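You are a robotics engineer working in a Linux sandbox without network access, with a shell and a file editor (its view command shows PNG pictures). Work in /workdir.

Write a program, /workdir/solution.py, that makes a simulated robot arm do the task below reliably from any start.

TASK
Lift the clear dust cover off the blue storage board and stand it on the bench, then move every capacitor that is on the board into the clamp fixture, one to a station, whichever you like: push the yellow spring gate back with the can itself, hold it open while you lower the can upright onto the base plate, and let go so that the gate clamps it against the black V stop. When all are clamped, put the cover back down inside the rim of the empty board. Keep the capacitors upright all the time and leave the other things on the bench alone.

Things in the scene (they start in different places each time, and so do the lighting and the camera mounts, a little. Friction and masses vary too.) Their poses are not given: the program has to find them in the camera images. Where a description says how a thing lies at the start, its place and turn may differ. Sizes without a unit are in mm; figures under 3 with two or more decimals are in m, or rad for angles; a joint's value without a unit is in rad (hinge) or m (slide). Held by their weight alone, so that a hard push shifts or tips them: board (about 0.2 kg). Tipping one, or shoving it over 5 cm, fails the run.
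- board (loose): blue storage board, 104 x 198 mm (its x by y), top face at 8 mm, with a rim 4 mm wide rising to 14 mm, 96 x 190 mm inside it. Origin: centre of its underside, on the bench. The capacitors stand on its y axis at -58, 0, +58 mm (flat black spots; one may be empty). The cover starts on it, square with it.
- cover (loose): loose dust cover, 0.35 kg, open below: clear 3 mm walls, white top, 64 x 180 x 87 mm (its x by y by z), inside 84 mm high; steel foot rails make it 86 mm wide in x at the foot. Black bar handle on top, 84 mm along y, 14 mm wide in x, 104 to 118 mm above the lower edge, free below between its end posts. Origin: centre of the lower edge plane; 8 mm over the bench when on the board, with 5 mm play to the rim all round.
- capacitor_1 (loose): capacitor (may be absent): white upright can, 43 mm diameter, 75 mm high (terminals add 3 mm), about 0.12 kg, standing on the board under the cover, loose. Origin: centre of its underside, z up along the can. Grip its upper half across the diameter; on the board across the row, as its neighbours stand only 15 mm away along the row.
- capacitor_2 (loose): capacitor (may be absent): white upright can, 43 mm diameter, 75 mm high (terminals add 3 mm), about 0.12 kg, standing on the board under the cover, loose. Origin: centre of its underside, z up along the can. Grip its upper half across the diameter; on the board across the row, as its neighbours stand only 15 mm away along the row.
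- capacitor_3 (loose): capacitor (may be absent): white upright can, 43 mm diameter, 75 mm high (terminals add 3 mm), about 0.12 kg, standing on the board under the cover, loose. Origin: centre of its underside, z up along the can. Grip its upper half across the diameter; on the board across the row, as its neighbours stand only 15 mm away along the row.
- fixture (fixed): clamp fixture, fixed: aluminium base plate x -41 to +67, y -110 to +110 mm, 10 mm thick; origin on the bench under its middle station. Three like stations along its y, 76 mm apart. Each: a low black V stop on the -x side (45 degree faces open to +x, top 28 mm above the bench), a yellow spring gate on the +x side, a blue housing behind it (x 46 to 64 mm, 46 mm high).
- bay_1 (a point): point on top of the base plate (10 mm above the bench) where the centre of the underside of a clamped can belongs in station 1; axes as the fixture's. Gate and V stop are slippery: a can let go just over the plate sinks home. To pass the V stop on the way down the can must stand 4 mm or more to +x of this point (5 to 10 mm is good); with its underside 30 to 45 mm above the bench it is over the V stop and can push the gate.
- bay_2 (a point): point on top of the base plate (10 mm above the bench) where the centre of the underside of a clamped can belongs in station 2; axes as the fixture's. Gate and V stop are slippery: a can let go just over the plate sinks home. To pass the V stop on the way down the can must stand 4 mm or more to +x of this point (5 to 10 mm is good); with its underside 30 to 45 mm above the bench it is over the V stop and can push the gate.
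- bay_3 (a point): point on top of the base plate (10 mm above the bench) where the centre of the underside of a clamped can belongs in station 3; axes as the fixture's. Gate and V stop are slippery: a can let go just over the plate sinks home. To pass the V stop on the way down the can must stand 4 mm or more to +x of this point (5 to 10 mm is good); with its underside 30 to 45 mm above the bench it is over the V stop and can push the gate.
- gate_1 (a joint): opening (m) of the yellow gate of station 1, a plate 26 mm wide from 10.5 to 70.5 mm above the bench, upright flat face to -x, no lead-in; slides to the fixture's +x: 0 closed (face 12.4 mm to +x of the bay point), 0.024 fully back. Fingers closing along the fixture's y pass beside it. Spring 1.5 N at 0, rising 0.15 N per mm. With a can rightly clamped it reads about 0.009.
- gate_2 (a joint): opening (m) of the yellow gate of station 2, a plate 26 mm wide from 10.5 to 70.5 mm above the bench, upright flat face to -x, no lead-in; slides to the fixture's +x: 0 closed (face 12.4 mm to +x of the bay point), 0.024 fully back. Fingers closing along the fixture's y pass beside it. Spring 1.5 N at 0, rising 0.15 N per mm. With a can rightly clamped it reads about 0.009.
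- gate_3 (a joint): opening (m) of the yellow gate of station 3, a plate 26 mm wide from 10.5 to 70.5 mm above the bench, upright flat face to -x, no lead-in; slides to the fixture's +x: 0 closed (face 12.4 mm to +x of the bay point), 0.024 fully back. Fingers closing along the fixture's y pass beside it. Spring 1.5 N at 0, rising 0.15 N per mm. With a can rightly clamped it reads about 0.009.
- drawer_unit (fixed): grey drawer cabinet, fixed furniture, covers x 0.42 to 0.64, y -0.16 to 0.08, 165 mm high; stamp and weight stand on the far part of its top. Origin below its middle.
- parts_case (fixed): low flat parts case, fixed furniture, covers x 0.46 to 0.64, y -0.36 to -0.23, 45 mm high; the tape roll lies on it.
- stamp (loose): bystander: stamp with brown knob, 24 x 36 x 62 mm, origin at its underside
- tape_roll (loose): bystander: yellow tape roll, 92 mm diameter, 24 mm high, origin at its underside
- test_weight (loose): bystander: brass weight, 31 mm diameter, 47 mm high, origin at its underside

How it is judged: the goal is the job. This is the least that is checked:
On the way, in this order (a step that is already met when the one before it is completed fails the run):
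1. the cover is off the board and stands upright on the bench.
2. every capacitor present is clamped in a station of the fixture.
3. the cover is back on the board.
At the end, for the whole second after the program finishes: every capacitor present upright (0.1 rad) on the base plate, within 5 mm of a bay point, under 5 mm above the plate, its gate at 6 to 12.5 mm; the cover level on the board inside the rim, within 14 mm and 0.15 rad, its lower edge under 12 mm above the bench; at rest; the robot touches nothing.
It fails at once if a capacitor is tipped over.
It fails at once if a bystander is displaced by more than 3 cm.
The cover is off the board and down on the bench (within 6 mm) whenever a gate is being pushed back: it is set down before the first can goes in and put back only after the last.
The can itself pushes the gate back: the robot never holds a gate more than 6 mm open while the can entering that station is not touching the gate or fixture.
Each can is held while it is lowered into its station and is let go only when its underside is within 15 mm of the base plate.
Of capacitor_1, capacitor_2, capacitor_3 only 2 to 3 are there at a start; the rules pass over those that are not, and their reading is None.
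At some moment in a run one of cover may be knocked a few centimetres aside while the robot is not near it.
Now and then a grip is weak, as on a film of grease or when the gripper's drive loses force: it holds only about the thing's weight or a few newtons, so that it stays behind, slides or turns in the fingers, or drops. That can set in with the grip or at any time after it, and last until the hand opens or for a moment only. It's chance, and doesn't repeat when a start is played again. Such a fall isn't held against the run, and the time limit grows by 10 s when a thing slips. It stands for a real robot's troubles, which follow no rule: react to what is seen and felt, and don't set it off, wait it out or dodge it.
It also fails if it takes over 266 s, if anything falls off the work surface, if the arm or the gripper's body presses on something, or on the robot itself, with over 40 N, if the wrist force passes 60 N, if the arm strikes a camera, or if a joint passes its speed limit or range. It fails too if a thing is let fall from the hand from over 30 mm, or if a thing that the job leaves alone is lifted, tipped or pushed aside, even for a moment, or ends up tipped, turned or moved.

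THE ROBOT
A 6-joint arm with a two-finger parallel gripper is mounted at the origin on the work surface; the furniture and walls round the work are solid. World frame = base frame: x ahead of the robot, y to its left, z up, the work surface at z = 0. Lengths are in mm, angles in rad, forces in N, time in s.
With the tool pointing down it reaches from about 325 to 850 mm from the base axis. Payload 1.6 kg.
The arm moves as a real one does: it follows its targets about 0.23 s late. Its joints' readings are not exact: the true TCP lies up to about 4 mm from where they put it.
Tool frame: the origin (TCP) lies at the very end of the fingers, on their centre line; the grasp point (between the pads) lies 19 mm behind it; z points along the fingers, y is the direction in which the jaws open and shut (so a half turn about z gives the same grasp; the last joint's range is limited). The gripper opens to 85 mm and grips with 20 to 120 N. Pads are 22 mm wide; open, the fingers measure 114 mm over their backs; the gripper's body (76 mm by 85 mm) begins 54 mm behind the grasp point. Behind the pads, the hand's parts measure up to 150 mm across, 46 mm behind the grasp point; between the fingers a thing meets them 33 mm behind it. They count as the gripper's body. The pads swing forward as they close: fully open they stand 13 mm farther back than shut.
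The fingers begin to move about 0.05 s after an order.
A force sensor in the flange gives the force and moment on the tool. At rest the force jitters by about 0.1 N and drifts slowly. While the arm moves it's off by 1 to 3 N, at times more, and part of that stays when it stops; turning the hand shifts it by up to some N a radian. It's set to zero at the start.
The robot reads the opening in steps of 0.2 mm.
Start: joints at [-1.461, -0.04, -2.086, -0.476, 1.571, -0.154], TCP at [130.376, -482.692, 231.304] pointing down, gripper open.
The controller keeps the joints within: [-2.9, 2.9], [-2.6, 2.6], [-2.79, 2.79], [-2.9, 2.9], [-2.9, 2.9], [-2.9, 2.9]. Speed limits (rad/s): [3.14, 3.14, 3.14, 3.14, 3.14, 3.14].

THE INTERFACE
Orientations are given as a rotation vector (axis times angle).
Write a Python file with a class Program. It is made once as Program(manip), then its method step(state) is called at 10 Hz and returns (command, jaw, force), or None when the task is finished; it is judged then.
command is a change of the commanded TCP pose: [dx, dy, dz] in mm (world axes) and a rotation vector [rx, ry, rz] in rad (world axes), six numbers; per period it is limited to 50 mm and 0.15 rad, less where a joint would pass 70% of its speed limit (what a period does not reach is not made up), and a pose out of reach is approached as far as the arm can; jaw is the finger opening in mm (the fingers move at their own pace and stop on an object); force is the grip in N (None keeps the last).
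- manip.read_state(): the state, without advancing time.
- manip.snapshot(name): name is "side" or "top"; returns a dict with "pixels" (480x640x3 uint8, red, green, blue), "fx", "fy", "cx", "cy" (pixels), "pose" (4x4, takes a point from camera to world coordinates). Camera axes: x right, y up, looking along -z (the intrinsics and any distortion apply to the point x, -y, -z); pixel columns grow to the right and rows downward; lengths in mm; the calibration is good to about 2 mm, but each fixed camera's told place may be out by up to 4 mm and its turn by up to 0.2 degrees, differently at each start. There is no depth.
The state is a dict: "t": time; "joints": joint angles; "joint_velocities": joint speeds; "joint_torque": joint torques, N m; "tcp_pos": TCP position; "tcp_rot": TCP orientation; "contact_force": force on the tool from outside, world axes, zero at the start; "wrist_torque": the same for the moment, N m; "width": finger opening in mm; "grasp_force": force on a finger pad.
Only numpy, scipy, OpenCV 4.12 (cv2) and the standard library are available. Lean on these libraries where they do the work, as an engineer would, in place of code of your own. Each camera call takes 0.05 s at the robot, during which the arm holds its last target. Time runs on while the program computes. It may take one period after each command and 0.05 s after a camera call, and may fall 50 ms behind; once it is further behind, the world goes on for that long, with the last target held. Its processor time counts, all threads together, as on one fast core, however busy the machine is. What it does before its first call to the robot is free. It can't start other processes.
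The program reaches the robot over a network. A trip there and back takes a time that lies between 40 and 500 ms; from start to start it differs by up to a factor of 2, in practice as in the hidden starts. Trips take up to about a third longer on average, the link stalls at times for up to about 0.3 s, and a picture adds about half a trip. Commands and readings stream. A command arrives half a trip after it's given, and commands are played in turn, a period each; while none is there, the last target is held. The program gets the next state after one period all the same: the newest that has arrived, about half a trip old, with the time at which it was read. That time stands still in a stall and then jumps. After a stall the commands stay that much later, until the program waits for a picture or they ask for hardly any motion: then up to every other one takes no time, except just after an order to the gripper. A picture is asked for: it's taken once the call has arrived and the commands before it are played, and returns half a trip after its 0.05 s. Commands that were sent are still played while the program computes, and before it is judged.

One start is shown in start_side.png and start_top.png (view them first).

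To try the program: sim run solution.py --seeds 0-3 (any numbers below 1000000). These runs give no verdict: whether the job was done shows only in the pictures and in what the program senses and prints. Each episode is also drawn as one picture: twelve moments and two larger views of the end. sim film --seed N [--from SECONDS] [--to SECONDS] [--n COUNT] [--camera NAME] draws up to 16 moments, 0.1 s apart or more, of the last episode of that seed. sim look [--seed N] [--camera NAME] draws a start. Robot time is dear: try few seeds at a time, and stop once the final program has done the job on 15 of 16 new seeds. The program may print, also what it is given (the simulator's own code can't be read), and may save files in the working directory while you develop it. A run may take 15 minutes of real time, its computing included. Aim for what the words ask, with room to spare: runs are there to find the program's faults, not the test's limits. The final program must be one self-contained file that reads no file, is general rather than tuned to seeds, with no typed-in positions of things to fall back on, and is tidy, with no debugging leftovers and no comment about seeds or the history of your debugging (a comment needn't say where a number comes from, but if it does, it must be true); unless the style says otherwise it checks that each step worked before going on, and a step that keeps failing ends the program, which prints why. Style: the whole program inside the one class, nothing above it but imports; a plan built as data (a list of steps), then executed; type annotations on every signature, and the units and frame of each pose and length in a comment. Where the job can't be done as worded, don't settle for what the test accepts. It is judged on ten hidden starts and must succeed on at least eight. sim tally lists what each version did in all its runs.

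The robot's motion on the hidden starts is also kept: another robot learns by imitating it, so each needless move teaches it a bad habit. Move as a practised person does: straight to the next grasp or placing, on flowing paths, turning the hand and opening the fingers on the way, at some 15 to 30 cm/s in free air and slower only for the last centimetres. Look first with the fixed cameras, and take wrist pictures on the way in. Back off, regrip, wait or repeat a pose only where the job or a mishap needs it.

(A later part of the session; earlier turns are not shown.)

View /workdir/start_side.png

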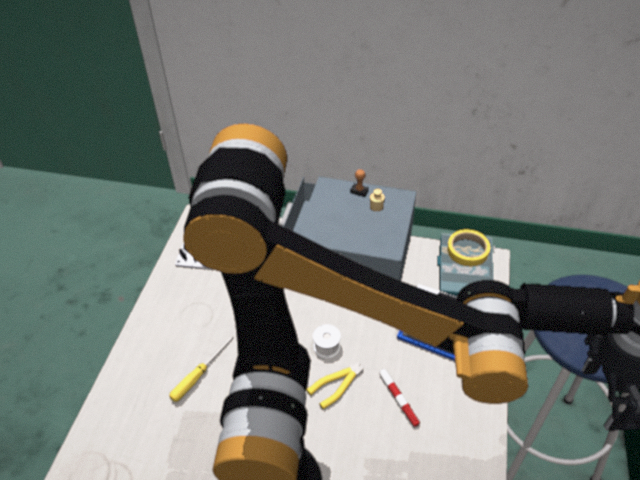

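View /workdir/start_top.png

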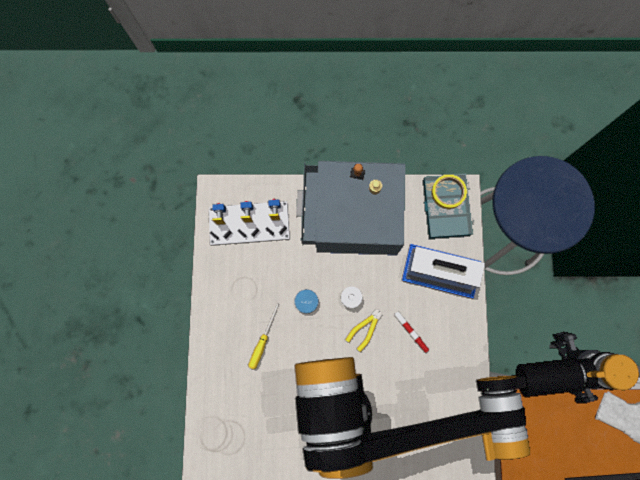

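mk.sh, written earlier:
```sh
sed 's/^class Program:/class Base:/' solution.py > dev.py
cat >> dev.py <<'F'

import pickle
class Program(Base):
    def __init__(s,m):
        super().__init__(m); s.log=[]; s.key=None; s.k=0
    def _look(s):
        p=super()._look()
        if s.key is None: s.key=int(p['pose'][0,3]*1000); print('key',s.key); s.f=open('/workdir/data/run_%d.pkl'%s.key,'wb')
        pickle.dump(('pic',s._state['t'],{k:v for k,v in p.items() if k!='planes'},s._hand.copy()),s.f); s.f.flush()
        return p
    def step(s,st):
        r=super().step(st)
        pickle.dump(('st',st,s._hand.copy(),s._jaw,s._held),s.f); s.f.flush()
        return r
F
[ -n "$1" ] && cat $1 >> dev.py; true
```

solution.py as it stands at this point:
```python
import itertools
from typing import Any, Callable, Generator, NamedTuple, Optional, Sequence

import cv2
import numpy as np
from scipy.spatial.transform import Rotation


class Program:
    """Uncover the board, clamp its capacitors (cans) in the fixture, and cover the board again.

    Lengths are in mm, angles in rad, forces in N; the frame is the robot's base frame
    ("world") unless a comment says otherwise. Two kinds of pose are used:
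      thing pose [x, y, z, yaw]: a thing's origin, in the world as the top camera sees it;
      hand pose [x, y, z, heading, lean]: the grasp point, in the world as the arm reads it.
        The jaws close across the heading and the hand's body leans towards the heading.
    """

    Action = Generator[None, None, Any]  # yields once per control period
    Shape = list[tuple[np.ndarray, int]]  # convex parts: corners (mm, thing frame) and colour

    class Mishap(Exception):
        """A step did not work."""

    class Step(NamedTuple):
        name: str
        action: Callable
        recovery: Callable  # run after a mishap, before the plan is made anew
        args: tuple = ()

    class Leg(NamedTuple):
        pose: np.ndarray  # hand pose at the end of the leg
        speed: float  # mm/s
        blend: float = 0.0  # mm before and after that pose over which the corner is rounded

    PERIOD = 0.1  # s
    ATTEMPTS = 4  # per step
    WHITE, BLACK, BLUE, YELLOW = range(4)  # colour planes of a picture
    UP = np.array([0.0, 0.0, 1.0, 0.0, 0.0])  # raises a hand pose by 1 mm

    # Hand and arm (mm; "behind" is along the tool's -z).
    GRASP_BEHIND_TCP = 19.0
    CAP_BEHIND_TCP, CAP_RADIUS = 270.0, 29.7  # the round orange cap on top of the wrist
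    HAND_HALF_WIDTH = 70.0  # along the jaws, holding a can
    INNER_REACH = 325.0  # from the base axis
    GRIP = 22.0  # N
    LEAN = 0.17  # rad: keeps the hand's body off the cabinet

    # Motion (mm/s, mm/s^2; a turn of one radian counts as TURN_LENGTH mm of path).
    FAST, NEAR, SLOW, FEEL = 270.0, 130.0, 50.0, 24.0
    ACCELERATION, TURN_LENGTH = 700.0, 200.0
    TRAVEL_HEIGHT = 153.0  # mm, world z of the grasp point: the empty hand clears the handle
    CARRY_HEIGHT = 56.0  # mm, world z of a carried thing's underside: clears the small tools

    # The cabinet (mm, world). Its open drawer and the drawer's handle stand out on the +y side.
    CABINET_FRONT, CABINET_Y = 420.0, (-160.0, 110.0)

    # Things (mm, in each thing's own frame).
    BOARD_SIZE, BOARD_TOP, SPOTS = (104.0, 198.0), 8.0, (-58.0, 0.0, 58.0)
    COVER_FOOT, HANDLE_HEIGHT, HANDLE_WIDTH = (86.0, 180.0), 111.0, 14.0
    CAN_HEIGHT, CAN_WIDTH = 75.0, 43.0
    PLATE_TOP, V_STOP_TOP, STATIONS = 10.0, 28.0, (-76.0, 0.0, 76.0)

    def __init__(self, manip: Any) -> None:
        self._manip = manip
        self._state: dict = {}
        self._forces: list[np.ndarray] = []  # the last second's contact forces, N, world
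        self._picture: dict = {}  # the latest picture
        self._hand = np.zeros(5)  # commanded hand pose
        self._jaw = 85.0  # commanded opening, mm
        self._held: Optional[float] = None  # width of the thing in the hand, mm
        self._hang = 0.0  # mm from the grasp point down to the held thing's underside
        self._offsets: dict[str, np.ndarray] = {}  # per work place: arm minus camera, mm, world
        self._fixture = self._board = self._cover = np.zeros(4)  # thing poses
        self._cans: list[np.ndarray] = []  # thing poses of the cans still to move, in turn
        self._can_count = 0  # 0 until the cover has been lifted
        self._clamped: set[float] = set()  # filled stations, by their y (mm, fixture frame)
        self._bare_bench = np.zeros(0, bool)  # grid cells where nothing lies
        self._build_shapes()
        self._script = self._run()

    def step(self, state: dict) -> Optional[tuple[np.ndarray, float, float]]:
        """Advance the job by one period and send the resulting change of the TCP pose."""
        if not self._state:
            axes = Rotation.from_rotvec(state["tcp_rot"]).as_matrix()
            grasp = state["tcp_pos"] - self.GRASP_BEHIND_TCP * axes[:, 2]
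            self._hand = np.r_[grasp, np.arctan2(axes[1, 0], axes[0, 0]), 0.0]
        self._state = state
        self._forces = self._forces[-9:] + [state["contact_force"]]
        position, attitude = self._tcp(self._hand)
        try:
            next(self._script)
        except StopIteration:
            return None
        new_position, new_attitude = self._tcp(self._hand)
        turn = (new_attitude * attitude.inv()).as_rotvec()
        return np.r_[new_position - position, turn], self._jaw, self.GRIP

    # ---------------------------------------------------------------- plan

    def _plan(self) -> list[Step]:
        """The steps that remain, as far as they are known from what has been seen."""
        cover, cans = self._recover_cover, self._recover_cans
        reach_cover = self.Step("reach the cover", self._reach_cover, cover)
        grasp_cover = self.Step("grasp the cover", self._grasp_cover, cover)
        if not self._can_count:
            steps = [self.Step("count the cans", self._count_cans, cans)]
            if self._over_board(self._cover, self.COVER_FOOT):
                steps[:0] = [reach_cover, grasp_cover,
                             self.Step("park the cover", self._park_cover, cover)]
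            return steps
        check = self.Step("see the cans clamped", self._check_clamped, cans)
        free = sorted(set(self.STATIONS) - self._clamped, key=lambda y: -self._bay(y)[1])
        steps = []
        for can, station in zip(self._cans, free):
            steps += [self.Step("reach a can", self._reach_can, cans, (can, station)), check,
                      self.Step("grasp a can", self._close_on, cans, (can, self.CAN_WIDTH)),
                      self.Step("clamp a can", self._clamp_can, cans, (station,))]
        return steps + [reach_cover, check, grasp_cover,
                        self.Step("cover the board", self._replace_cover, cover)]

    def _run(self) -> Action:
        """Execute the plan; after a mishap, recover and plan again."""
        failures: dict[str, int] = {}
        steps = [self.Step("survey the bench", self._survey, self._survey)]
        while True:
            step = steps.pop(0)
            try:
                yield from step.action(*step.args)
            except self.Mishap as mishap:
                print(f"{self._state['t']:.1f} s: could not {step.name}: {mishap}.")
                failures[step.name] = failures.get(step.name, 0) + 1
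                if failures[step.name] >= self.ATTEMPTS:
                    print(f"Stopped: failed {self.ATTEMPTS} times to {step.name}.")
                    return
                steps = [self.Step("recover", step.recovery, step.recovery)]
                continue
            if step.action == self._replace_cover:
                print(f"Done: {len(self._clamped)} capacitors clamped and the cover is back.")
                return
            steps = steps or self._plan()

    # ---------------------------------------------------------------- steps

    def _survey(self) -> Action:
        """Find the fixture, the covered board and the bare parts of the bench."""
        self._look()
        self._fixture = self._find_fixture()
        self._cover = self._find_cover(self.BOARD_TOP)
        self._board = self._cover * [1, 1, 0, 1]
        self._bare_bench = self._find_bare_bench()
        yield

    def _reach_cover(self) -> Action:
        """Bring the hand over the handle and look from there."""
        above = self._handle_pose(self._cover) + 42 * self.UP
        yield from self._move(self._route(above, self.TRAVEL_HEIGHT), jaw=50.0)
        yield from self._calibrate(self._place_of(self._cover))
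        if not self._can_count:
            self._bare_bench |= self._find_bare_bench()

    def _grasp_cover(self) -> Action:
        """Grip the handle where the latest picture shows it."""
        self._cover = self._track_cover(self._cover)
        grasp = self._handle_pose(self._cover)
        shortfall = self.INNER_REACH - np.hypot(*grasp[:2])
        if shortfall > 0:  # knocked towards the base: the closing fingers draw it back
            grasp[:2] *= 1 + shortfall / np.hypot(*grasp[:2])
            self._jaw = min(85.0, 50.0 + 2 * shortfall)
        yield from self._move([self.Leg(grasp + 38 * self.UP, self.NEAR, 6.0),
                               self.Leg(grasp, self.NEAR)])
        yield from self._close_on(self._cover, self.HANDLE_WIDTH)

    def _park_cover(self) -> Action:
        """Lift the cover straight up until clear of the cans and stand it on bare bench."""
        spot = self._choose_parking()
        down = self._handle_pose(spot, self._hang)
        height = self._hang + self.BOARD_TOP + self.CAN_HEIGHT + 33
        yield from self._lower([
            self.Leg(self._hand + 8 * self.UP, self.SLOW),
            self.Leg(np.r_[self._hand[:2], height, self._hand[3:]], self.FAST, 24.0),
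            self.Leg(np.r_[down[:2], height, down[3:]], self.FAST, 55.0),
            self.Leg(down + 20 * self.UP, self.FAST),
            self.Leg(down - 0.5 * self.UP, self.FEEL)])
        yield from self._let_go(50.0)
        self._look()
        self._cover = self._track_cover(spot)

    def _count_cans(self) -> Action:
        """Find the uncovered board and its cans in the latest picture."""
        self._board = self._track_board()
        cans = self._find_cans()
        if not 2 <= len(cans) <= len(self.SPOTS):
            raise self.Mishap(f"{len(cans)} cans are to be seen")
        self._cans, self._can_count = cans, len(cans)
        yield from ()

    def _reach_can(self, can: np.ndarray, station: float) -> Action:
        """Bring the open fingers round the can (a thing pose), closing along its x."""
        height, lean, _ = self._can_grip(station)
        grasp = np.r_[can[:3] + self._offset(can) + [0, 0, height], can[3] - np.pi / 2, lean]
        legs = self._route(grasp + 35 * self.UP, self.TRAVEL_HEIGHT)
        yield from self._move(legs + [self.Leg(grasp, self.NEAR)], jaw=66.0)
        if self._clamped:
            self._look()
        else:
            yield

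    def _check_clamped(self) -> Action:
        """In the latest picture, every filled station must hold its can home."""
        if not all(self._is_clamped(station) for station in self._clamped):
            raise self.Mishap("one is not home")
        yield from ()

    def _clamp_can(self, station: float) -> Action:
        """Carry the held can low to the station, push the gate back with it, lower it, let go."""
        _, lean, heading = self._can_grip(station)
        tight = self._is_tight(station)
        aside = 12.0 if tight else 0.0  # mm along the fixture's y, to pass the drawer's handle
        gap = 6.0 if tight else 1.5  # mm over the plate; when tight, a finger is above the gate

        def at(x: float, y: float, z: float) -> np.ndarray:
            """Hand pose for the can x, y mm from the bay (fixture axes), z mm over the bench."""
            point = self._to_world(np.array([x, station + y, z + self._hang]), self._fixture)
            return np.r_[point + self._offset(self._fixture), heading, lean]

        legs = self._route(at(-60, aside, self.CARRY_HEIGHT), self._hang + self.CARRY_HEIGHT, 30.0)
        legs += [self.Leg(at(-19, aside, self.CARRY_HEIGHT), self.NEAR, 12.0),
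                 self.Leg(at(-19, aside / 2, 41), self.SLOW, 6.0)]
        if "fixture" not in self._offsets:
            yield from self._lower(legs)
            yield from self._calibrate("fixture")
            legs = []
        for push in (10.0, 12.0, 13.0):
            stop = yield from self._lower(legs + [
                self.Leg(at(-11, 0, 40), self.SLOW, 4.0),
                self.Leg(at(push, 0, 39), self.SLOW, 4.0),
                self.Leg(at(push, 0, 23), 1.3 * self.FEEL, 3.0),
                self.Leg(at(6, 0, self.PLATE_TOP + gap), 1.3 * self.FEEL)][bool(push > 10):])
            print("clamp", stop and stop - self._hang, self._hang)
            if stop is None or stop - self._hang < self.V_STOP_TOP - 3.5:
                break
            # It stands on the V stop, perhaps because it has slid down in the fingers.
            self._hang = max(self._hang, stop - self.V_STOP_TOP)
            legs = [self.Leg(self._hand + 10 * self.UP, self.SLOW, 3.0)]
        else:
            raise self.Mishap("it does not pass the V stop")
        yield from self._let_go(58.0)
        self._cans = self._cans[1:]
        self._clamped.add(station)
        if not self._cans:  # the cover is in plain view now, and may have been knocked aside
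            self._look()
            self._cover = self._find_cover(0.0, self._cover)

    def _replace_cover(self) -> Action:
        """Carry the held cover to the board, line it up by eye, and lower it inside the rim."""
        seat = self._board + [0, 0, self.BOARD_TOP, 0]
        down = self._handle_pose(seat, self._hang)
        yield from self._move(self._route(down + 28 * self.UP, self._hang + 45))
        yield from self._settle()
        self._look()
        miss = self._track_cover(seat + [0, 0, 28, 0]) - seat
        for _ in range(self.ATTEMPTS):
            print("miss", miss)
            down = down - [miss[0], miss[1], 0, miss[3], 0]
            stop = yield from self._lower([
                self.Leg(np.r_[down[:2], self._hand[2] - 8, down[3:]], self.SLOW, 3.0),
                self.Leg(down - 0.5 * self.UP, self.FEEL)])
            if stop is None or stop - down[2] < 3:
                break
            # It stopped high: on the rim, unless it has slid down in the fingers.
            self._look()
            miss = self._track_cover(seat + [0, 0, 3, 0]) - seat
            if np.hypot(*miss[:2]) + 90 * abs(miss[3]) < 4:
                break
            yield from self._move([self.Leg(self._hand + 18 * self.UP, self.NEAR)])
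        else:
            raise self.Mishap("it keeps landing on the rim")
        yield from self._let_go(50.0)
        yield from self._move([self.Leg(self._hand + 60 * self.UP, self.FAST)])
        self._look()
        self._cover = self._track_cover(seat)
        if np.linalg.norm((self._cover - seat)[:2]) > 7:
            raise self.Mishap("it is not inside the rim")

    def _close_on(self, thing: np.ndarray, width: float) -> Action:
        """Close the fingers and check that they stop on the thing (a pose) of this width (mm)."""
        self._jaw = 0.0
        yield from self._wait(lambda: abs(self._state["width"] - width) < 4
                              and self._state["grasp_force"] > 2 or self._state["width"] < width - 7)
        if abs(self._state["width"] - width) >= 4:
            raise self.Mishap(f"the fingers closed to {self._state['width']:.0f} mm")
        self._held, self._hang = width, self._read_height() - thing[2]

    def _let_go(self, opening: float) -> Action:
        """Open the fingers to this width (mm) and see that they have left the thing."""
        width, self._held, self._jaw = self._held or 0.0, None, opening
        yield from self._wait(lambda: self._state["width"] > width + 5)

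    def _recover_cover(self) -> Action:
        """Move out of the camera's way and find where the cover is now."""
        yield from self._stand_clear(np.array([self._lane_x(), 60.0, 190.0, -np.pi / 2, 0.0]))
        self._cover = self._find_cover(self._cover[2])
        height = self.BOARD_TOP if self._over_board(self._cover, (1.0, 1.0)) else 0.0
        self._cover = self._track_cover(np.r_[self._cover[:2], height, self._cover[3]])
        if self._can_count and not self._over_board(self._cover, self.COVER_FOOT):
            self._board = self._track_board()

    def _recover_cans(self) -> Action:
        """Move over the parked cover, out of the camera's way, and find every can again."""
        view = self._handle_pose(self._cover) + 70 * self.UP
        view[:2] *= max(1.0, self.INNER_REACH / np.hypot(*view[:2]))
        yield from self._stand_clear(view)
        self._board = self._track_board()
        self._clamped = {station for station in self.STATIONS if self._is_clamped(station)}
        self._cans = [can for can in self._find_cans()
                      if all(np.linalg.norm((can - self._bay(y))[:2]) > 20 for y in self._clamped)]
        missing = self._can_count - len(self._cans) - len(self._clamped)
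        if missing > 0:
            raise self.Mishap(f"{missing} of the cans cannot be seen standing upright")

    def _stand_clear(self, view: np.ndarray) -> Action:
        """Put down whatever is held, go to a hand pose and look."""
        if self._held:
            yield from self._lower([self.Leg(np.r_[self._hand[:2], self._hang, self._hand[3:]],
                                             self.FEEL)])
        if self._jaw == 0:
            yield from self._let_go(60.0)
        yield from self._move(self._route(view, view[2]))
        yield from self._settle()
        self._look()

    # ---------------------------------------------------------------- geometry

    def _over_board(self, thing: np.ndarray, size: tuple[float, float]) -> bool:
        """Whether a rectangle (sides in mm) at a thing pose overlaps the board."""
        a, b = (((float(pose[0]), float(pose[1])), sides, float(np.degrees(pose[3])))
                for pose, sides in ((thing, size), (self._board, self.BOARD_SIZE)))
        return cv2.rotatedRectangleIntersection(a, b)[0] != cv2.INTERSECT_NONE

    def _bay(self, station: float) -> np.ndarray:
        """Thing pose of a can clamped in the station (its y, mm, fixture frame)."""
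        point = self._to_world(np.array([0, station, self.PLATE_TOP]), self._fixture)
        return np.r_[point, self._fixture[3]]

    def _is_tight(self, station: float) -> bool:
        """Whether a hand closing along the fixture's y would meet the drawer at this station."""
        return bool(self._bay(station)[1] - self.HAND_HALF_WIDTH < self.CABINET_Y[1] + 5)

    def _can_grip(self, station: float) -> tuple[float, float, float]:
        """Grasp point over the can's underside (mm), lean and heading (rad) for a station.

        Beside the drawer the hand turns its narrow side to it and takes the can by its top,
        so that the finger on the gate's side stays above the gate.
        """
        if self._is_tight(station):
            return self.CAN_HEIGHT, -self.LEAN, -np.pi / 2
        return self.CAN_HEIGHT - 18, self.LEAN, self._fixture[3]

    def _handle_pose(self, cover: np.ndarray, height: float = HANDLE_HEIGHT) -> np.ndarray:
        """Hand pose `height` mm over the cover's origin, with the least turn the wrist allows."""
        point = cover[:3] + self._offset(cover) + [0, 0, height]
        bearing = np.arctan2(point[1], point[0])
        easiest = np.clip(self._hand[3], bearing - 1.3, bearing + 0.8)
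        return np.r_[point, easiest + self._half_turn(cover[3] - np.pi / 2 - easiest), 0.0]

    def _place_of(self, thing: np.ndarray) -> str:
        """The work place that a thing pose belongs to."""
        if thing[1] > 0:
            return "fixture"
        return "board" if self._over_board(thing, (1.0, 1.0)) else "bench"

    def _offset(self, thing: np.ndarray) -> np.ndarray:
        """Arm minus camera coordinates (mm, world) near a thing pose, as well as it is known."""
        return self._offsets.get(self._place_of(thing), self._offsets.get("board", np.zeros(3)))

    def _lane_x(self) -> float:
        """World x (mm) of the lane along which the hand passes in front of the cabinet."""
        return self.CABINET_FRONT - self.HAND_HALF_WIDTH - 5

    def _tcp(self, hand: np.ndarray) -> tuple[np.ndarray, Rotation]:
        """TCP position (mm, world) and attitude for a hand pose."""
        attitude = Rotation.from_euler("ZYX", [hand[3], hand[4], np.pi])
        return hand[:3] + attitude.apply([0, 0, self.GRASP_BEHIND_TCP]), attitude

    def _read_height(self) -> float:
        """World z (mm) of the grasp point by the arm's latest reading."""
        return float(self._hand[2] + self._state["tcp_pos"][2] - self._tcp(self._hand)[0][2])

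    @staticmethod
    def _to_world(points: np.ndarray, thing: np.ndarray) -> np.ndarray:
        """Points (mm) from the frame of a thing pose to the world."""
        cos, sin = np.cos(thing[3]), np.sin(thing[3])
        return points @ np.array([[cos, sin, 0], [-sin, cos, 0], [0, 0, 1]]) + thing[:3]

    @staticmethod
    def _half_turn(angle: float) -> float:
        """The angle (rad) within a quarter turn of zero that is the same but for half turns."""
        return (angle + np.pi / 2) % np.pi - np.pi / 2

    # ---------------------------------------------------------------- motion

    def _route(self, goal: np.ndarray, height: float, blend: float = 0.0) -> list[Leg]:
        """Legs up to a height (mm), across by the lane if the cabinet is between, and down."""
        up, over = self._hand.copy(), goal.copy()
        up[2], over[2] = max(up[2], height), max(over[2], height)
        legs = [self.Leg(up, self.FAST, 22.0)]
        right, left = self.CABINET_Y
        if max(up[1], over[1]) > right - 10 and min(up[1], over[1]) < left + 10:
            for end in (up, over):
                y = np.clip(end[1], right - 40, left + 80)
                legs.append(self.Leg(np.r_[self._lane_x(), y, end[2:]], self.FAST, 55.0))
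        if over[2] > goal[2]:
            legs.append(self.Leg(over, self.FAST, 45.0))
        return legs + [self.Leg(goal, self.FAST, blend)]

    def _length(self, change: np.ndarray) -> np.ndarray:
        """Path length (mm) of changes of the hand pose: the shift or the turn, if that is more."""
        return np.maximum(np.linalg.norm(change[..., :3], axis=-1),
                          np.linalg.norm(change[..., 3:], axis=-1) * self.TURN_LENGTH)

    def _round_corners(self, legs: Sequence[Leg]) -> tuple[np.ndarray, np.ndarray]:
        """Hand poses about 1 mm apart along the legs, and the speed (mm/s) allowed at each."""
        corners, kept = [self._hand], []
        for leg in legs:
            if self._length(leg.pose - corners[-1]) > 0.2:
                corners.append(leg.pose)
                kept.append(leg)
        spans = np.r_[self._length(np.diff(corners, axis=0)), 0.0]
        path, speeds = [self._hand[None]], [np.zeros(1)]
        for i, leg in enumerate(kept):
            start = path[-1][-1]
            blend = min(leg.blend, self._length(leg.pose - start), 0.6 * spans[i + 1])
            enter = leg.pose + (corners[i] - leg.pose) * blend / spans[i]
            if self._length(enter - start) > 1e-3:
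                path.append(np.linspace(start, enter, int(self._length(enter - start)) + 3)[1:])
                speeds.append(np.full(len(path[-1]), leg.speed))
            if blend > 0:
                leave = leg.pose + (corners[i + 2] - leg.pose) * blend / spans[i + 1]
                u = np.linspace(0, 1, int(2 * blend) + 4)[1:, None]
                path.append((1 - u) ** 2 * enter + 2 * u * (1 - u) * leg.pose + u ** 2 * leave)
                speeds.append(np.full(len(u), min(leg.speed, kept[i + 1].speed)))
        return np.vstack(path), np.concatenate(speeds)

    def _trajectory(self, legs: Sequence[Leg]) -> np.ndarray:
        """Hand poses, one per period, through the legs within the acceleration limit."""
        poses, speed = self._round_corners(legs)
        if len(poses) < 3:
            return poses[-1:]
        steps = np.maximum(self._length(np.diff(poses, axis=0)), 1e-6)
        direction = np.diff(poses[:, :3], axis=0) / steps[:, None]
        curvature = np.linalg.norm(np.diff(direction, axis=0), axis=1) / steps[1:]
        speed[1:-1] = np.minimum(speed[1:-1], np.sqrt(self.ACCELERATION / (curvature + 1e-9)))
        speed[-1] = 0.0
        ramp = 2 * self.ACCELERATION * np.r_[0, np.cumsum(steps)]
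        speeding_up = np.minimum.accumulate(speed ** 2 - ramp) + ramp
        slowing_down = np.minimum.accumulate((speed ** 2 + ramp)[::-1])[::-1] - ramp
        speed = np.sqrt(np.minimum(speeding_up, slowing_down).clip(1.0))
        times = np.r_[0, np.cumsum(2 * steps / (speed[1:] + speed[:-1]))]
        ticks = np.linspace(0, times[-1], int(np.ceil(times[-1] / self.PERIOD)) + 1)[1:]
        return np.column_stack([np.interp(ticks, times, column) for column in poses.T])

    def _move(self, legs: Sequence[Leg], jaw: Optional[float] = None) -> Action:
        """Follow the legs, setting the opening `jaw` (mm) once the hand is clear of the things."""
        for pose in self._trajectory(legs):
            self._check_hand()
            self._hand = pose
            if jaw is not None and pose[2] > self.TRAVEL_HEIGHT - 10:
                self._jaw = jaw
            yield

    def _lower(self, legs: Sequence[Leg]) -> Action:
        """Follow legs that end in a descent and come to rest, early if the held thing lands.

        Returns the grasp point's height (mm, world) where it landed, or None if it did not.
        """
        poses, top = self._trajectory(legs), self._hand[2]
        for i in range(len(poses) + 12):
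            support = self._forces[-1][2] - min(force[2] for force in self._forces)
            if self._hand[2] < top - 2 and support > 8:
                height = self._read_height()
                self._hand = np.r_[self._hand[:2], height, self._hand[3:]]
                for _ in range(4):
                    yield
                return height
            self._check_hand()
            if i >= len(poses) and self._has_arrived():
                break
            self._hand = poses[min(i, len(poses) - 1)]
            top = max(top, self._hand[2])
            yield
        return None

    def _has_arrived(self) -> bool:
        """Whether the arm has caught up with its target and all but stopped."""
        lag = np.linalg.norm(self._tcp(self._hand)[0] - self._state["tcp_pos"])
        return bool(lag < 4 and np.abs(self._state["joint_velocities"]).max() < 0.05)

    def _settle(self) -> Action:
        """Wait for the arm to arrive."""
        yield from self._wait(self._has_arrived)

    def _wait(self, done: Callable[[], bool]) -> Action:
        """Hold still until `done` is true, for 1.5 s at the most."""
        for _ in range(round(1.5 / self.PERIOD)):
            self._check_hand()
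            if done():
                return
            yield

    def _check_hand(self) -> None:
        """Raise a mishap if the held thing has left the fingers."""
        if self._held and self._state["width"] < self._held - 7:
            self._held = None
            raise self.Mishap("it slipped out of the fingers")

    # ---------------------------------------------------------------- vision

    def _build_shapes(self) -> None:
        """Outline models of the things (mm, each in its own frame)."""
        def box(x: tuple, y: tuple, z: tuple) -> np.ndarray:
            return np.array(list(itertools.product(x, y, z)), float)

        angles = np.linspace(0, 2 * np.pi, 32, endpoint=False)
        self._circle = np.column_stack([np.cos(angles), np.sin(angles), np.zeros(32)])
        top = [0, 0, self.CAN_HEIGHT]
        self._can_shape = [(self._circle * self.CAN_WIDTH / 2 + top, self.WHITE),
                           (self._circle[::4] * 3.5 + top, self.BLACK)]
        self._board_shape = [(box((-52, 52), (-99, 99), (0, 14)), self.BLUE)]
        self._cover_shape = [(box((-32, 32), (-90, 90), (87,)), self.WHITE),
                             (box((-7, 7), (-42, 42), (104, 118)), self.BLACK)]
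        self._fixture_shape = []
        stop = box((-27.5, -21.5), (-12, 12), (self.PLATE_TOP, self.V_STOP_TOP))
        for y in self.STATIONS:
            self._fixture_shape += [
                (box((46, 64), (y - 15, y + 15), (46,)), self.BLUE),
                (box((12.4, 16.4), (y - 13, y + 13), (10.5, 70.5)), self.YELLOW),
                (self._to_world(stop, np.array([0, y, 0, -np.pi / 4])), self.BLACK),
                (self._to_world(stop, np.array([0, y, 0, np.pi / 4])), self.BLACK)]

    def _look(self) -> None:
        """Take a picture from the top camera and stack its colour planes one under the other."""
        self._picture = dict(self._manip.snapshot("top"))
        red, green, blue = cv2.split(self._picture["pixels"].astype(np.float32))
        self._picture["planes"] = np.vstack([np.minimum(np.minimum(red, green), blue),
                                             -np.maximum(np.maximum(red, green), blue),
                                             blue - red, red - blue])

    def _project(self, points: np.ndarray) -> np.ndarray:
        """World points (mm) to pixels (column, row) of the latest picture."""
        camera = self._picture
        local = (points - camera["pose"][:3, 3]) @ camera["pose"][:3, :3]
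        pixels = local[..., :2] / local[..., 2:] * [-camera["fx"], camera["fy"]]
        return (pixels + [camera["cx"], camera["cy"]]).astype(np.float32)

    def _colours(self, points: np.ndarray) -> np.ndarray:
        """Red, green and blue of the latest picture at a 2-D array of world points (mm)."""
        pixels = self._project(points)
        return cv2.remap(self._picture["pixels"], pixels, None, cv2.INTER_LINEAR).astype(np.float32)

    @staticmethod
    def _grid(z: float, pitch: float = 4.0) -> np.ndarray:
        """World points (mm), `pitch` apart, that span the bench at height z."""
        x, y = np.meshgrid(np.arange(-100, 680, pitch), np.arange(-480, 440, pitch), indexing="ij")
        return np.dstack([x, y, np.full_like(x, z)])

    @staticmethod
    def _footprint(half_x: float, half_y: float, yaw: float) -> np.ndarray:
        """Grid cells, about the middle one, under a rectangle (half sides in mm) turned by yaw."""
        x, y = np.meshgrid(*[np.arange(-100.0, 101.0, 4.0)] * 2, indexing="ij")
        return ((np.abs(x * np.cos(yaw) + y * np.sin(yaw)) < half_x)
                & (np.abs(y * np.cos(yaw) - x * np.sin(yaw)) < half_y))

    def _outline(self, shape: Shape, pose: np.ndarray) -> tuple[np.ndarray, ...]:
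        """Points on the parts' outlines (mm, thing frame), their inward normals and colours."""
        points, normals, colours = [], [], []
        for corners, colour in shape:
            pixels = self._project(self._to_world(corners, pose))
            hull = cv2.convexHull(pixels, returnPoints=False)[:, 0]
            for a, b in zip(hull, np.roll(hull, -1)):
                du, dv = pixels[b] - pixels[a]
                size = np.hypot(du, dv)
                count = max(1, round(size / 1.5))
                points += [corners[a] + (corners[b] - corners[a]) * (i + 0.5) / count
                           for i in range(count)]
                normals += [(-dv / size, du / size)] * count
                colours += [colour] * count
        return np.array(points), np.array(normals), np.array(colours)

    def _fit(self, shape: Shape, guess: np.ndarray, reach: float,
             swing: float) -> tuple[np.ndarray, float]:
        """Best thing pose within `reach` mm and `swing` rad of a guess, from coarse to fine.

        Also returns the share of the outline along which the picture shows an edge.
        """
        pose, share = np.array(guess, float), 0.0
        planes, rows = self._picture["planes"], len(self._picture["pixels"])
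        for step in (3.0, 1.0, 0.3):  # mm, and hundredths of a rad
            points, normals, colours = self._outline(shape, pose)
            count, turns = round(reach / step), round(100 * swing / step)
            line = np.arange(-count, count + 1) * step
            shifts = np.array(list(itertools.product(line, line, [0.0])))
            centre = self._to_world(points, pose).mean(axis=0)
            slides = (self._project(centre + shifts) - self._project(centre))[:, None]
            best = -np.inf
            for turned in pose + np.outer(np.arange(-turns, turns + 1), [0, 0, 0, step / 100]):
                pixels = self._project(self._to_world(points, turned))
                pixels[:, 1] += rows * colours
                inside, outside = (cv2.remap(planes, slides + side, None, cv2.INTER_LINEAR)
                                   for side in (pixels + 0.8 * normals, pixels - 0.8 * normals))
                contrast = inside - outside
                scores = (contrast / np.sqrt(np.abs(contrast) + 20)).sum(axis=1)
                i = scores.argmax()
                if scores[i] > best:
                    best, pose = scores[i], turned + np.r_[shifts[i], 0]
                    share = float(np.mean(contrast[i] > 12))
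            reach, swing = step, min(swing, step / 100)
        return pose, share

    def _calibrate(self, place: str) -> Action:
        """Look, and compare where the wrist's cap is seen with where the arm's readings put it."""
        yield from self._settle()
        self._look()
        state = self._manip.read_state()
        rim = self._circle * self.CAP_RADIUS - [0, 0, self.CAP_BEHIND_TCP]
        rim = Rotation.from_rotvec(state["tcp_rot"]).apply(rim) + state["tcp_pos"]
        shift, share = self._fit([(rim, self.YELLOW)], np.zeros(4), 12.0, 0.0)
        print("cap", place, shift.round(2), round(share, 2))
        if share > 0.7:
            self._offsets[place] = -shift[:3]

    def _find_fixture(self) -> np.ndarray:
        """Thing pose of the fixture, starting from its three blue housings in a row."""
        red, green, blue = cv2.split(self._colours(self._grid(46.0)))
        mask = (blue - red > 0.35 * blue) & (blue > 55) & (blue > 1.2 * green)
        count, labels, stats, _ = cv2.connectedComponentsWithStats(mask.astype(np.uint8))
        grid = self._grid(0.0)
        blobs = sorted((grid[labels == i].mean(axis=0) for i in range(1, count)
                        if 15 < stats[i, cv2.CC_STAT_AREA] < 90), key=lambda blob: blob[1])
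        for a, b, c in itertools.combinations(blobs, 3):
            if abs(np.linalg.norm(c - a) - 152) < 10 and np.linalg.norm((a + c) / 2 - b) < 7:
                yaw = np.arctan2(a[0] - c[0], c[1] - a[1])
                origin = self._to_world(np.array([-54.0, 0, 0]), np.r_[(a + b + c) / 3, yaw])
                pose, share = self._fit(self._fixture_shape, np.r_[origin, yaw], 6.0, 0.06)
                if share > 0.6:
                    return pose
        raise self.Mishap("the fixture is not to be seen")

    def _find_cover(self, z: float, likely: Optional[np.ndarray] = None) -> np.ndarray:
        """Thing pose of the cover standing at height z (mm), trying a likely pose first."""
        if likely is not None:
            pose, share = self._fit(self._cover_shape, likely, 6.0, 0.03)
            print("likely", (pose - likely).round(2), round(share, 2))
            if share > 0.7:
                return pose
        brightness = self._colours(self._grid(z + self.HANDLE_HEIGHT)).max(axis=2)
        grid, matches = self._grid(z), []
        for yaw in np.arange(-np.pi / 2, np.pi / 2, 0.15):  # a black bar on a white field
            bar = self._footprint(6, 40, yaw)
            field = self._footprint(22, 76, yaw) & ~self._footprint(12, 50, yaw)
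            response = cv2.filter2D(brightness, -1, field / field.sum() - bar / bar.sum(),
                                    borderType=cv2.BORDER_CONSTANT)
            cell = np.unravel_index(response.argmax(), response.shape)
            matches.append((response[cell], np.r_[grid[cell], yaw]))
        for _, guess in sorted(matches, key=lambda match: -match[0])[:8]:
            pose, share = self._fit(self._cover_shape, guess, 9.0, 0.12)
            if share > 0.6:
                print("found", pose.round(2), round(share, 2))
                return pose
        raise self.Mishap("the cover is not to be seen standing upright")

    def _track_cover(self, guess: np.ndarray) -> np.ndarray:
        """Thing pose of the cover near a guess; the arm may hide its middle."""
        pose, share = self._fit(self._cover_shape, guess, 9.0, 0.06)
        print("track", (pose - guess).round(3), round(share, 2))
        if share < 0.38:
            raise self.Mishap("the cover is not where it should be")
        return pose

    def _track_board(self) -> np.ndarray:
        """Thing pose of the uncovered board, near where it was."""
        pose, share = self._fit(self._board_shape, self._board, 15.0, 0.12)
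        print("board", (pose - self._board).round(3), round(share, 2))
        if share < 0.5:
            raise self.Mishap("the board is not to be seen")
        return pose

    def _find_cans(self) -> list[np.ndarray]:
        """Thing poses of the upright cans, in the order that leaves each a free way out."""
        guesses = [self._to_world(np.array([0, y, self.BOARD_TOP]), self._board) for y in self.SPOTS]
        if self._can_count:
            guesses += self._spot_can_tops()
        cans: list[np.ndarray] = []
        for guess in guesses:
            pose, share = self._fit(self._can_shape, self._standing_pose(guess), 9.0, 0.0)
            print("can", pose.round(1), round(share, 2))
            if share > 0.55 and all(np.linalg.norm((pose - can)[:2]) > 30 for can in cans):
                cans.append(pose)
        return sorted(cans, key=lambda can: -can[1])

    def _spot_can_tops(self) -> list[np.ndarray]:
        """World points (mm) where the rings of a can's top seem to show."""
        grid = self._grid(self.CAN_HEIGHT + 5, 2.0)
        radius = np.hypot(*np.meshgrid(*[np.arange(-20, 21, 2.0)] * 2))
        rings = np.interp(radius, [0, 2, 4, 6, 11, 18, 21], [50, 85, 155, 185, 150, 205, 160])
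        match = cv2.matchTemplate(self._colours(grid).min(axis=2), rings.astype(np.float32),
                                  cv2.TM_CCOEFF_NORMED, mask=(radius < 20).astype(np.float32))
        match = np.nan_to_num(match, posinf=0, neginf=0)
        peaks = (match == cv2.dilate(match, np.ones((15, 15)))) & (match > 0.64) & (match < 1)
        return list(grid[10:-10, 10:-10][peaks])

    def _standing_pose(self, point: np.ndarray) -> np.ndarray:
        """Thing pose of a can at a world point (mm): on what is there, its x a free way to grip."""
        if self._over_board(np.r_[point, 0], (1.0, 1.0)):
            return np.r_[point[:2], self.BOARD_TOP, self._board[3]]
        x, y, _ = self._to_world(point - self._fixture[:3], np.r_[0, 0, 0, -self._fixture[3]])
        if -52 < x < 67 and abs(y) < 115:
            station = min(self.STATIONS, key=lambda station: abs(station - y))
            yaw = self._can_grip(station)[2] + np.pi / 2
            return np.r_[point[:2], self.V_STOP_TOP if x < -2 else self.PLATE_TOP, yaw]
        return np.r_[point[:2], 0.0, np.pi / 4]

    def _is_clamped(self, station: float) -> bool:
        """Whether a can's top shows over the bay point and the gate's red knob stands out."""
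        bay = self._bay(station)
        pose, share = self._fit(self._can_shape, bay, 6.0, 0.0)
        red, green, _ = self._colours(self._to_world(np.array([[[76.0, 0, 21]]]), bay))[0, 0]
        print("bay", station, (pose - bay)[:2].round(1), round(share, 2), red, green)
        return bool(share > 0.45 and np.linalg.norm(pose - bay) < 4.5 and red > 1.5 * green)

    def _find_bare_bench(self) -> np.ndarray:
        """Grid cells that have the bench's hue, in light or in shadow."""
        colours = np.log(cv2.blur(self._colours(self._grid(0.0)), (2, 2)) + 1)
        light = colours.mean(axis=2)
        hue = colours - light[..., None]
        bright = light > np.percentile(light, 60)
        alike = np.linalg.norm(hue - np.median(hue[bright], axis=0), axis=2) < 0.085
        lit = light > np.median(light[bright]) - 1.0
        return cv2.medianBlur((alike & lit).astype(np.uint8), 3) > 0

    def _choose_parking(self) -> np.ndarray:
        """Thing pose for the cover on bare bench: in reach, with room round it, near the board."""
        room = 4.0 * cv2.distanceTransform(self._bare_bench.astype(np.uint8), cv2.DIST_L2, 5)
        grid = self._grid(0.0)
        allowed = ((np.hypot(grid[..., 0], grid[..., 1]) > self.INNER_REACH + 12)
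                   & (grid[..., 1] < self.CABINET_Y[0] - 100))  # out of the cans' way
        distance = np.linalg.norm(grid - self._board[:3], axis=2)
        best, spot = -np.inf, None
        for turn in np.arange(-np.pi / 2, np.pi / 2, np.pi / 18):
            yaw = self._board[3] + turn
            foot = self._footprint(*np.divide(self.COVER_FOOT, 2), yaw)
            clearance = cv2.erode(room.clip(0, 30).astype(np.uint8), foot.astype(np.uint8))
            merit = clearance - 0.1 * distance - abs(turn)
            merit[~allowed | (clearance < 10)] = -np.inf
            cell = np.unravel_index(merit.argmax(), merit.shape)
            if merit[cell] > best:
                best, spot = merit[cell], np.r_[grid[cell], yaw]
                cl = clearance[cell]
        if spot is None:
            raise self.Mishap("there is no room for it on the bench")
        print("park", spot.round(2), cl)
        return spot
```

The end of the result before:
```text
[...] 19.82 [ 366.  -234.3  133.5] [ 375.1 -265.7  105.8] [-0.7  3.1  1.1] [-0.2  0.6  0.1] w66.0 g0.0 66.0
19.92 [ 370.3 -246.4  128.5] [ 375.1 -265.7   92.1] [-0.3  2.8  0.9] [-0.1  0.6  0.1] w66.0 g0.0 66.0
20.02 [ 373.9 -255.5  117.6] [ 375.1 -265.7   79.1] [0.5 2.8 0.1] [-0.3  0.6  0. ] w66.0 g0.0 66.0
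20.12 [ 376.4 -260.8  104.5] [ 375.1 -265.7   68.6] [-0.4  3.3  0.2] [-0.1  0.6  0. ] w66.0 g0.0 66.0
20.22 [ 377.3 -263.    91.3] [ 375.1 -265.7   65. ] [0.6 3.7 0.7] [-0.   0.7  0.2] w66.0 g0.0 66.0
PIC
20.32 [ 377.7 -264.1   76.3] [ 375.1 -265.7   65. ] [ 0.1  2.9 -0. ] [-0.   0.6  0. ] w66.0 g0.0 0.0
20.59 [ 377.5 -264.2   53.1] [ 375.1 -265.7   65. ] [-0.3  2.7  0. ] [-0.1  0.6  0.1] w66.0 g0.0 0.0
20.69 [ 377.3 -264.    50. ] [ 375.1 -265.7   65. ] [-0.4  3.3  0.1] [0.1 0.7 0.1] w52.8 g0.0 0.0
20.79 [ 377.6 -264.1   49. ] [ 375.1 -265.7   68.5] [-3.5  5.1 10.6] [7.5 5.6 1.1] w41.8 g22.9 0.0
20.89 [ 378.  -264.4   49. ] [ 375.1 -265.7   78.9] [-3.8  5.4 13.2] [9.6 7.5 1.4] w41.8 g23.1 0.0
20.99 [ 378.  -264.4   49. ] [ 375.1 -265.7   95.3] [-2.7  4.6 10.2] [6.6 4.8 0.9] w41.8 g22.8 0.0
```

```bash
cd /workdir; python3 - <<'E'
s=open('solution.py').read()
def R(a,b,n=1):
    global s
    assert s.count(a)>=1,a
    s=s.replace(a,b)
def between(a,b,new):
    global s
    i=s.index(a);j=s.index(b,i);s=s[:i]+new+s[j:]
R('''    class Step(NamedTuple):''','''    class WeakGrip(Mishap):
        """The fingers have lost their force where the held thing can be put down."""

    class Step(NamedTuple):''')
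R("    GRIP = 22.0  # N\n","    GRIP, WEAK_GRIP = 22.0, 10.0  # N on a pad\n")
R("    ACCELERATION, TURN_LENGTH = 700.0, 200.0\n","    ACCELERATION, TURN_LENGTH = 700.0, 200.0\n    WRIST_RATE = 1.6  # rad/s, last joint\n")
R("CARRY_HEIGHT = 56.0","CARRY_HEIGHT = 62.0")
R("        self._offsets: dict","        self._taken_at = np.zeros(5)  # hand pose at which the held thing was gripped\n        self._offsets: dict")
R('''                steps = [self.Step("recover", step.recovery, step.recovery)]
''','''                if isinstance(mishap, self.WeakGrip):
                    steps[:0] = [self.Step("grip again", self._regrip, step.recovery), step]
                else:
                    steps = [self.Step("recover", step.recovery, step.recovery)]
''')
R("cans, (can, self.CAN_WIDTH))","cans, (can[2], self.CAN_WIDTH))")
R('''        shortfall = self.INNER_REACH - np.hypot(*grasp[:2])
        if shortfall > 0:  # knocked towards the base: the closing fingers draw it back
            grasp[:2] *= 1 + shortfall / np.hypot(*grasp[:2])
            self._jaw = min(85.0, 50.0 + 2 * shortfall)
''','''        # If it has been knocked too near the base, wider fingers draw it back as they close.
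        shortfall = max(0.0, self.INNER_REACH - np.hypot(*self._cover[:2]))
        self._jaw = min(85.0, 50.0 + 2 * shortfall)
''')
R("self._close_on(self._cover, self.HANDLE_WIDTH)","self._close_on(self._cover[2], self.HANDLE_WIDTH)")
R("            self.Leg(self._hand + 8 * self.UP, self.SLOW),\n","            self._lift_off(),\n")
R("return self.CAN_HEIGHT, -self.LEAN","return self.CAN_HEIGHT - 2, -self.LEAN")
R("gap = 6.0 if tight","gap = 7.0 if tight")
between("        legs = self._route(at(-60","        yield from self._let_go(58.0)",'''        legs = self._route(at(-60, aside, self.CARRY_HEIGHT), self._hang + self.CARRY_HEIGHT, 30.0)
        legs += [self.Leg(at(-19, aside, self.CARRY_HEIGHT), self.NEAR, 14.0),
                 self.Leg(at(-19, aside / 2, 41), self.SLOW, 6.0)]
        if "fixture" not in self._offsets:
            yield from self._lower(legs)
            yield from self._calibrate("fixture")
            legs = []
        legs.append(self.Leg(at(-11, 0, 40), self.SLOW, 4.0))
        for push in (10.0, 12.0, 13.0):  # mm past the bay point
            stop = yield from self._lower(legs + [
                self.Leg(at(push, 0, 39), self.SLOW, 4.0),
                self.Leg(at(push, 0, 23), 1.3 * self.FEEL, 3.0),
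                self.Leg(at(6, 0, self.PLATE_TOP + gap), 1.3 * self.FEEL)])
            print("clamp", stop and stop - self._hang, self._hang)
            if stop is None or stop - self._hang < self.V_STOP_TOP - 3.5:
                break
            # It stands on the V stop, perhaps because it has slid down in the fingers.
            self._hang = max(self._hang, stop - self.V_STOP_TOP)
            legs = [self.Leg(self._hand + 10 * self.UP, self.SLOW, 3.0)]
        else:
            raise self.Mishap("it does not pass the V stop")
''')
R('''        if not self._cans:  # the cover is in plain view now, and may have been knocked aside
            self._look()
            self._cover = self._find_cover(0.0, self._cover)
''','''
    def _locate_cover(self) -> Action:
        """With the arm at the fixture, see whether the cover or the board has been knocked."""
        self._look()
        self._cover = self._find_cover(0.0, self._cover)
        self._board = self._track_board()
        yield from ()
''')
R('''        return steps + [reach_cover, check''','''        if self._cans:
            steps.append(self.Step("locate the cover", self._locate_cover, cover))
        return steps + [reach_cover, check''')
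between("    def _close_on(","    def _let_go(",'''    def _close_on(self, underside: float, width: float) -> Action:
        """Grip a thing of this width (mm) whose underside is at this height (mm, world)."""
        self._jaw = 0.0
        yield from self._wait(lambda: self._state["width"] < width + 3)
        yield from self._wait(lambda: self._state["grasp_force"] > self.WEAK_GRIP, 0.3)
        if abs(self._state["width"] - width) > 4:
            raise self.Mishap(f"the fingers closed to {self._state['width']:.0f} mm")
        self._held, self._taken_at = width, self._hand
        self._hang = self._read_height() - underside

    def _regrip(self) -> Action:
        """Stand the weakly held thing down, open the fingers and take it anew."""
        width, down = self._held, self._resting_place()
        underside = self.BOARD_TOP if self._over_board(down[:4], (1.0, 1.0)) else 0.0
        self._held = None
        if self._read_height() > down[2] + 10:
            yield from self._lower([self.Leg(down + 8 * self.UP, self.FAST)])
        self._jaw = width + 20
        yield from self._move([self.Leg(down, self.NEAR)])
        yield from self._settle()
        yield from self._close_on(underside, width)

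''')
R('''    def _lane_x(self)''','''    def _resting_place(self) -> Optional[np.ndarray]:
        """Hand pose at which the held thing can be stood down at once, if there is one."""
        is_can = self._held == self.CAN_WIDTH
        if np.linalg.norm((self._hand - self._taken_at)[:2]) < (45 if is_can else 8):
            return self._taken_at
        x, y = self._hand[:2]
        if is_can and x < self._lane_x() + 50 and y > self.CABINET_Y[0] + 40:
            return np.r_[max(x, self._lane_x() + 8), y, self._hang - 2, self._hand[3:]]
        return None

    def _lane_x(self)''')
R('''        bearing = np.arctan2(point[1], point[0])
        easiest = np.clip(self._hand[3], bearing - 1.3, bearing + 0.8)
''','''        point[:2] *= max(1.0, self.INNER_REACH / np.hypot(*point[:2]))
        bearing = np.arctan2(point[1], point[0])
        swing = bearing - np.arctan2(self._hand[1], self._hand[0])
        easiest = np.clip(self._hand[3] + swing / 2, bearing - 1.2, bearing + 0.8)
''')
R('''        view = self._handle_pose(self._cover) + 70 * self.UP
        view[:2] *= max(1.0, self.INNER_REACH / np.hypot(*view[:2]))
        yield from self._stand_clear(view)
''','''        yield from self._stand_clear(self._handle_pose(self._cover) + 70 * self.UP)
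''')
R('''        legs = [self.Leg(up, self.FAST, 22.0)]
''','''        legs = [self.Leg(up, self.FAST, 22.0)]
        if self._held:  # straight up, so that a thing that slides out is left standing
            legs = [self._lift_off(), self.Leg(up, self.FAST, 12.0)]
''')
R('''    def _length(self''','''    def _lift_off(self) -> Leg:
        """The gentle first centimetre up with a thing in the hand."""
        return self.Leg(self._hand + 10 * self.UP, 1.5 * self.FEEL)

    def _length(self''')
R('''        speed[-1] = 0.0
''','''        wrist = np.abs(np.diff(poses[:, 3] - np.arctan2(poses[:, 1], poses[:, 0])))
        speed[1:] = np.minimum(speed[1:], self.WRIST_RATE * steps / (wrist + 1e-9))
        speed[-1] = 0.0
''')
R('''    def _wait(self, done: Callable[[], bool]) -> Action:
        """Hold still until `done` is true, for 1.5 s at the most."""
        for _ in range(round(1.5 / self.PERIOD)):''','''    def _wait(self, done: Callable[[], bool], timeout: float = 1.5) -> Action:
        """Hold still until `done` is true, for `timeout` s at the most."""
        for _ in range(round(timeout / self.PERIOD)):''')
between("    def _check_hand(","    # ---------------------------------------------------------------- vision",'''    def _check_hand(self) -> None:
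        """Raise a mishap if the held thing has left the fingers or is about to."""
        if not self._held:
            return
        if self._state["width"] < self._held - 7:
            self._held = None
            raise self.Mishap("it slipped out of the fingers")
        if self._state["grasp_force"] < self.WEAK_GRIP and self._resting_place() is not None:
            raise self.WeakGrip("the grip has gone weak")

''')
R("self._fit(self._cover_shape, guess, 9.0, 0.06)","self._fit(self._cover_shape, guess, 18.0, 0.09)")
open('solution.py','w').write(s)
E
sh mk.sh; sim run dev.py --seeds 10-15 | grep -v "drawn\|  can \[\|  bay "
```

```text
seed 10: ran (41.14 s)
  peaks (forces smoothed over 0.04 s; joint_speed as a share of its limit): {'wrist_N': 13.25, 'joint_speed': 0.31}
  printed:
    key 193735
    found [ 3.793e+02 -2.884e+02  8.000e+00 -2.600e-01] 1.0
    cap board [1. 2. 0. 0.] 0.95
    track [ 0.3   -0.4    0.     0.003] 0.59
    park [ 192.   -308.      0.     -1.66] 30
    track [-0.3    0.7    0.     0.009] 0.58
    board [ 1.3   -2.4    0.    -0.013] 1.0
    cap fixture [0.3 2.4 0.  0. ] 0.95
    clamp None 59.77150173999806
    clamp None 59.24987951409952
    likely [ 0.3  0.3  0.  -0. ] 1.0
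    board [0.3 0.  0.  0. ] 1.0
    cap bench [1.3 1.3 0.  0. ] 0.97
    track [-0.3   -0.3    0.     0.003] 0.55
    track [-1.7   2.    0.   -0.01] 0.54
    miss [-1.7e+00  2.0e+00  2.8e+01 -1.0e-02]
    track [ 1.6   -0.6    0.     0.017] 0.52
    Done: 2 capacitors clamped and the cover is back.
seed 11: ran (40.35 s, 0.09 s of it while the program computed)
  peaks (forces smoothed over 0.04 s; joint_speed as a share of its limit): {'wrist_N': 16.26, 'joint_speed': 0.39}
  printed:
    key 183283
    found [ 351.   -249.      8.     -0.59] 1.0
    cap board [-3.3  0.3  0.   0. ] 0.95
    track [-0.3    0.4    0.    -0.003] 0.57
    park [ 136.   -312.      0.     -1.46] 30
    track [ 0.3   -1.3    0.     0.003] 0.61
    board [-0.7  0.7  0.   0. ] 1.0
    cap fixture [-5.4  1.   0.   0. ] 0.97
    clamp None 59.86327109910491
    clamp None 59.25308340898687
    likely [-2.3  -9.9   0.    0.07] 0.25
    found [ 120.3  -282.3     0.     -1.53] 1.0
    board [0. 0. 0. 0.] 1.0
    cap bench [-3.  -0.4  0.   0. ] 0.95
    track [ 0.     0.3    0.    -0.006] 0.62
    track [-4.3e+00 -3.0e+00  0.0e+00  3.0e-03] 0.54
    miss [-4.3e+00 -3.0e+00  2.8e+01  3.0e-03]
    track [-0.3  -0.3   0.   -0.01] 0.62
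    Done: 2 capacitors clamped and the cover is back.
seed 12: ran (41.2 s)
  peaks (forces smoothed over 0.04 s; joint_speed as a share of its limit): {'wrist_N': 16.95, 'joint_speed': 0.37}
  printed:
    key 186918
    found [ 380.4  -269.      8.     -0.51] 1.0
    cap board [0.  2.3 0.  0. ] 0.97
    track [-0.3 -0.3  0.   0. ] 0.66
    park [ 172.   -296.      0.     -1.56] 30
    track [0.7   1.    0.    0.003] 0.6
    board [ 1.    -0.7    0.    -0.013] 1.0
    cap fixture [0.  3.3 0.  0. ] 0.97
    clamp None 59.80612084849139
    clamp None 59.244583978356715
    likely [-5.1   8.    0.    0.07] 0.05
    found [ 192.   -274.      0.     -1.46] 0.99
    board [0. 0. 0. 0.] 1.0
    cap bench [0.3 2.7 0.  0. ] 0.97
    track [-0.3  0.   0.   0. ] 0.57
    track [0.  1.3 0.  0. ] 0.63
    miss [ 0.   1.3 28.   0. ]
    track [ 0.    -0.3    0.    -0.003] 0.65
    Done: 2 capacitors clamped and the cover is back.
seed 13: ran (51.85 s)
  peaks (forces smoothed over 0.04 s; joint_speed as a share of its limit): {'wrist_N': 14.5, 'joint_speed': 0.42}
  printed:
    key 205062
    found [ 342.   -267.3     8.     -0.65] 1.0
    cap board [2.7 0.3 0.  0. ] 0.97
    track [-0.6  0.   0.   0. ] 0.59
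    park [ 124.   -316.      0.     -1.52] 30
    track [0.7 0.  0.  0. ] 0.6
    board [ 1.    -3.     0.    -0.003] 1.0
    cap fixture [1.7 2.7 0.  0. ] 0.97
    clamp None 59.74435003437793
    clamp None 58.22714414226981
    clamp None 59.552786010348456
    likely [0.  0.3 0.  0. ] 1.0
    board [0.  0.3 0.  0. ] 1.0
    cap bench [3. 0. 0. 0.] 0.92
    track [-0.3 -0.3  0.   0. ] 0.65
    track [-0.3    0.4    0.     0.003] 0.6
    miss [-3.0e-01  4.0e-01  2.8e+01  3.0e-03]
    track [ 0.7    0.7    0.    -0.003] 0.57
    Done: 3 capacitors clamped and the cover is back.
seed 14: ran (39.0 s)
  peaks (forces smoothed over 0.04 s; joint_speed as a share of its limit): {'wrist_N': 25.79, 'joint_speed': 0.32}
  printed:
    key 181314
    found [ 3.694e+02 -2.643e+02  8.000e+00 -3.300e-01] 1.0
    cap board [0.  4.7 0.  0. ] 0.97
    track [ 0.   -0.6   0.    0.01] 0.58
    park [ 244.   -268.      0.     -0.33] 23
    track [ 8.4    2.     0.    -0.009] 0.55
    board [ 0.    -2.6    0.     0.003] 0.93
    cap fixture [-3.  7.  0.  0.] 0.95
    clamp None 60.13264166398298
    clamp None 59.224707817735734
    likely [-9.9   2.    0.   -0.02] 0.14
    found [ 2.597e+02 -3.187e+02  0.000e+00 -2.500e-01] 1.0
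    board [ 6.   -3.    0.    0.03] 1.0
    cap bench [0.7 4.6 0.  0. ] 0.97
    track [ 0.  -0.4  0.   0. ] 0.54
    track [-1.   0.4  0.   0. ] 0.62
    miss [-1.   0.4 28.   0. ]
    track [-0.4    1.     0.     0.003] 0.54
    Done: 2 capacitors clamped and the cover is back.
seed 15: ran (50.6 s)
  peaks (forces smoothed over 0.04 s; joint_speed as a share of its limit): {'wrist_N': 26.14, 'joint_speed': 0.29}
  printed:
    key 183685
    found [ 3.880e+02 -2.603e+02  8.000e+00 -2.000e-01] 0.98
    cap board [1.  2.3 0.  0. ] 0.97
    track [ 0.    -0.3    0.     0.003] 0.58
    park [ 2.60e+02 -2.64e+02  0.00e+00 -2.00e-01] 30
    track [ 3.7    1.6    0.    -0.007] 0.48
    board [ 1.3   -1.3    0.    -0.004] 0.92
    cap fixture [-1.6  4.   0.   0. ] 0.97
    clamp None 60.147641233776056
    clamp None 59.341125983730564
    clamp None 59.27226777736399
    likely [ 9.9   0.3   0.   -0.01] 0.04
    found [ 186.7 -297.     0.    -0.5] 0.77
    board [0.3 0.  0.  0. ] 1.0
    cap bench [1.3 1.3 0.  0. ] 0.98
    track [0.3  0.   0.   0.01] 0.45
    track [-2.    -1.3    0.    -0.033] 0.47
    miss [-2.    -1.3   28.    -0.033]
    track [0.3  5.   0.   0.03] 0.53
    Done: 3 capacitors clamped and the cover is back.
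6 run
```

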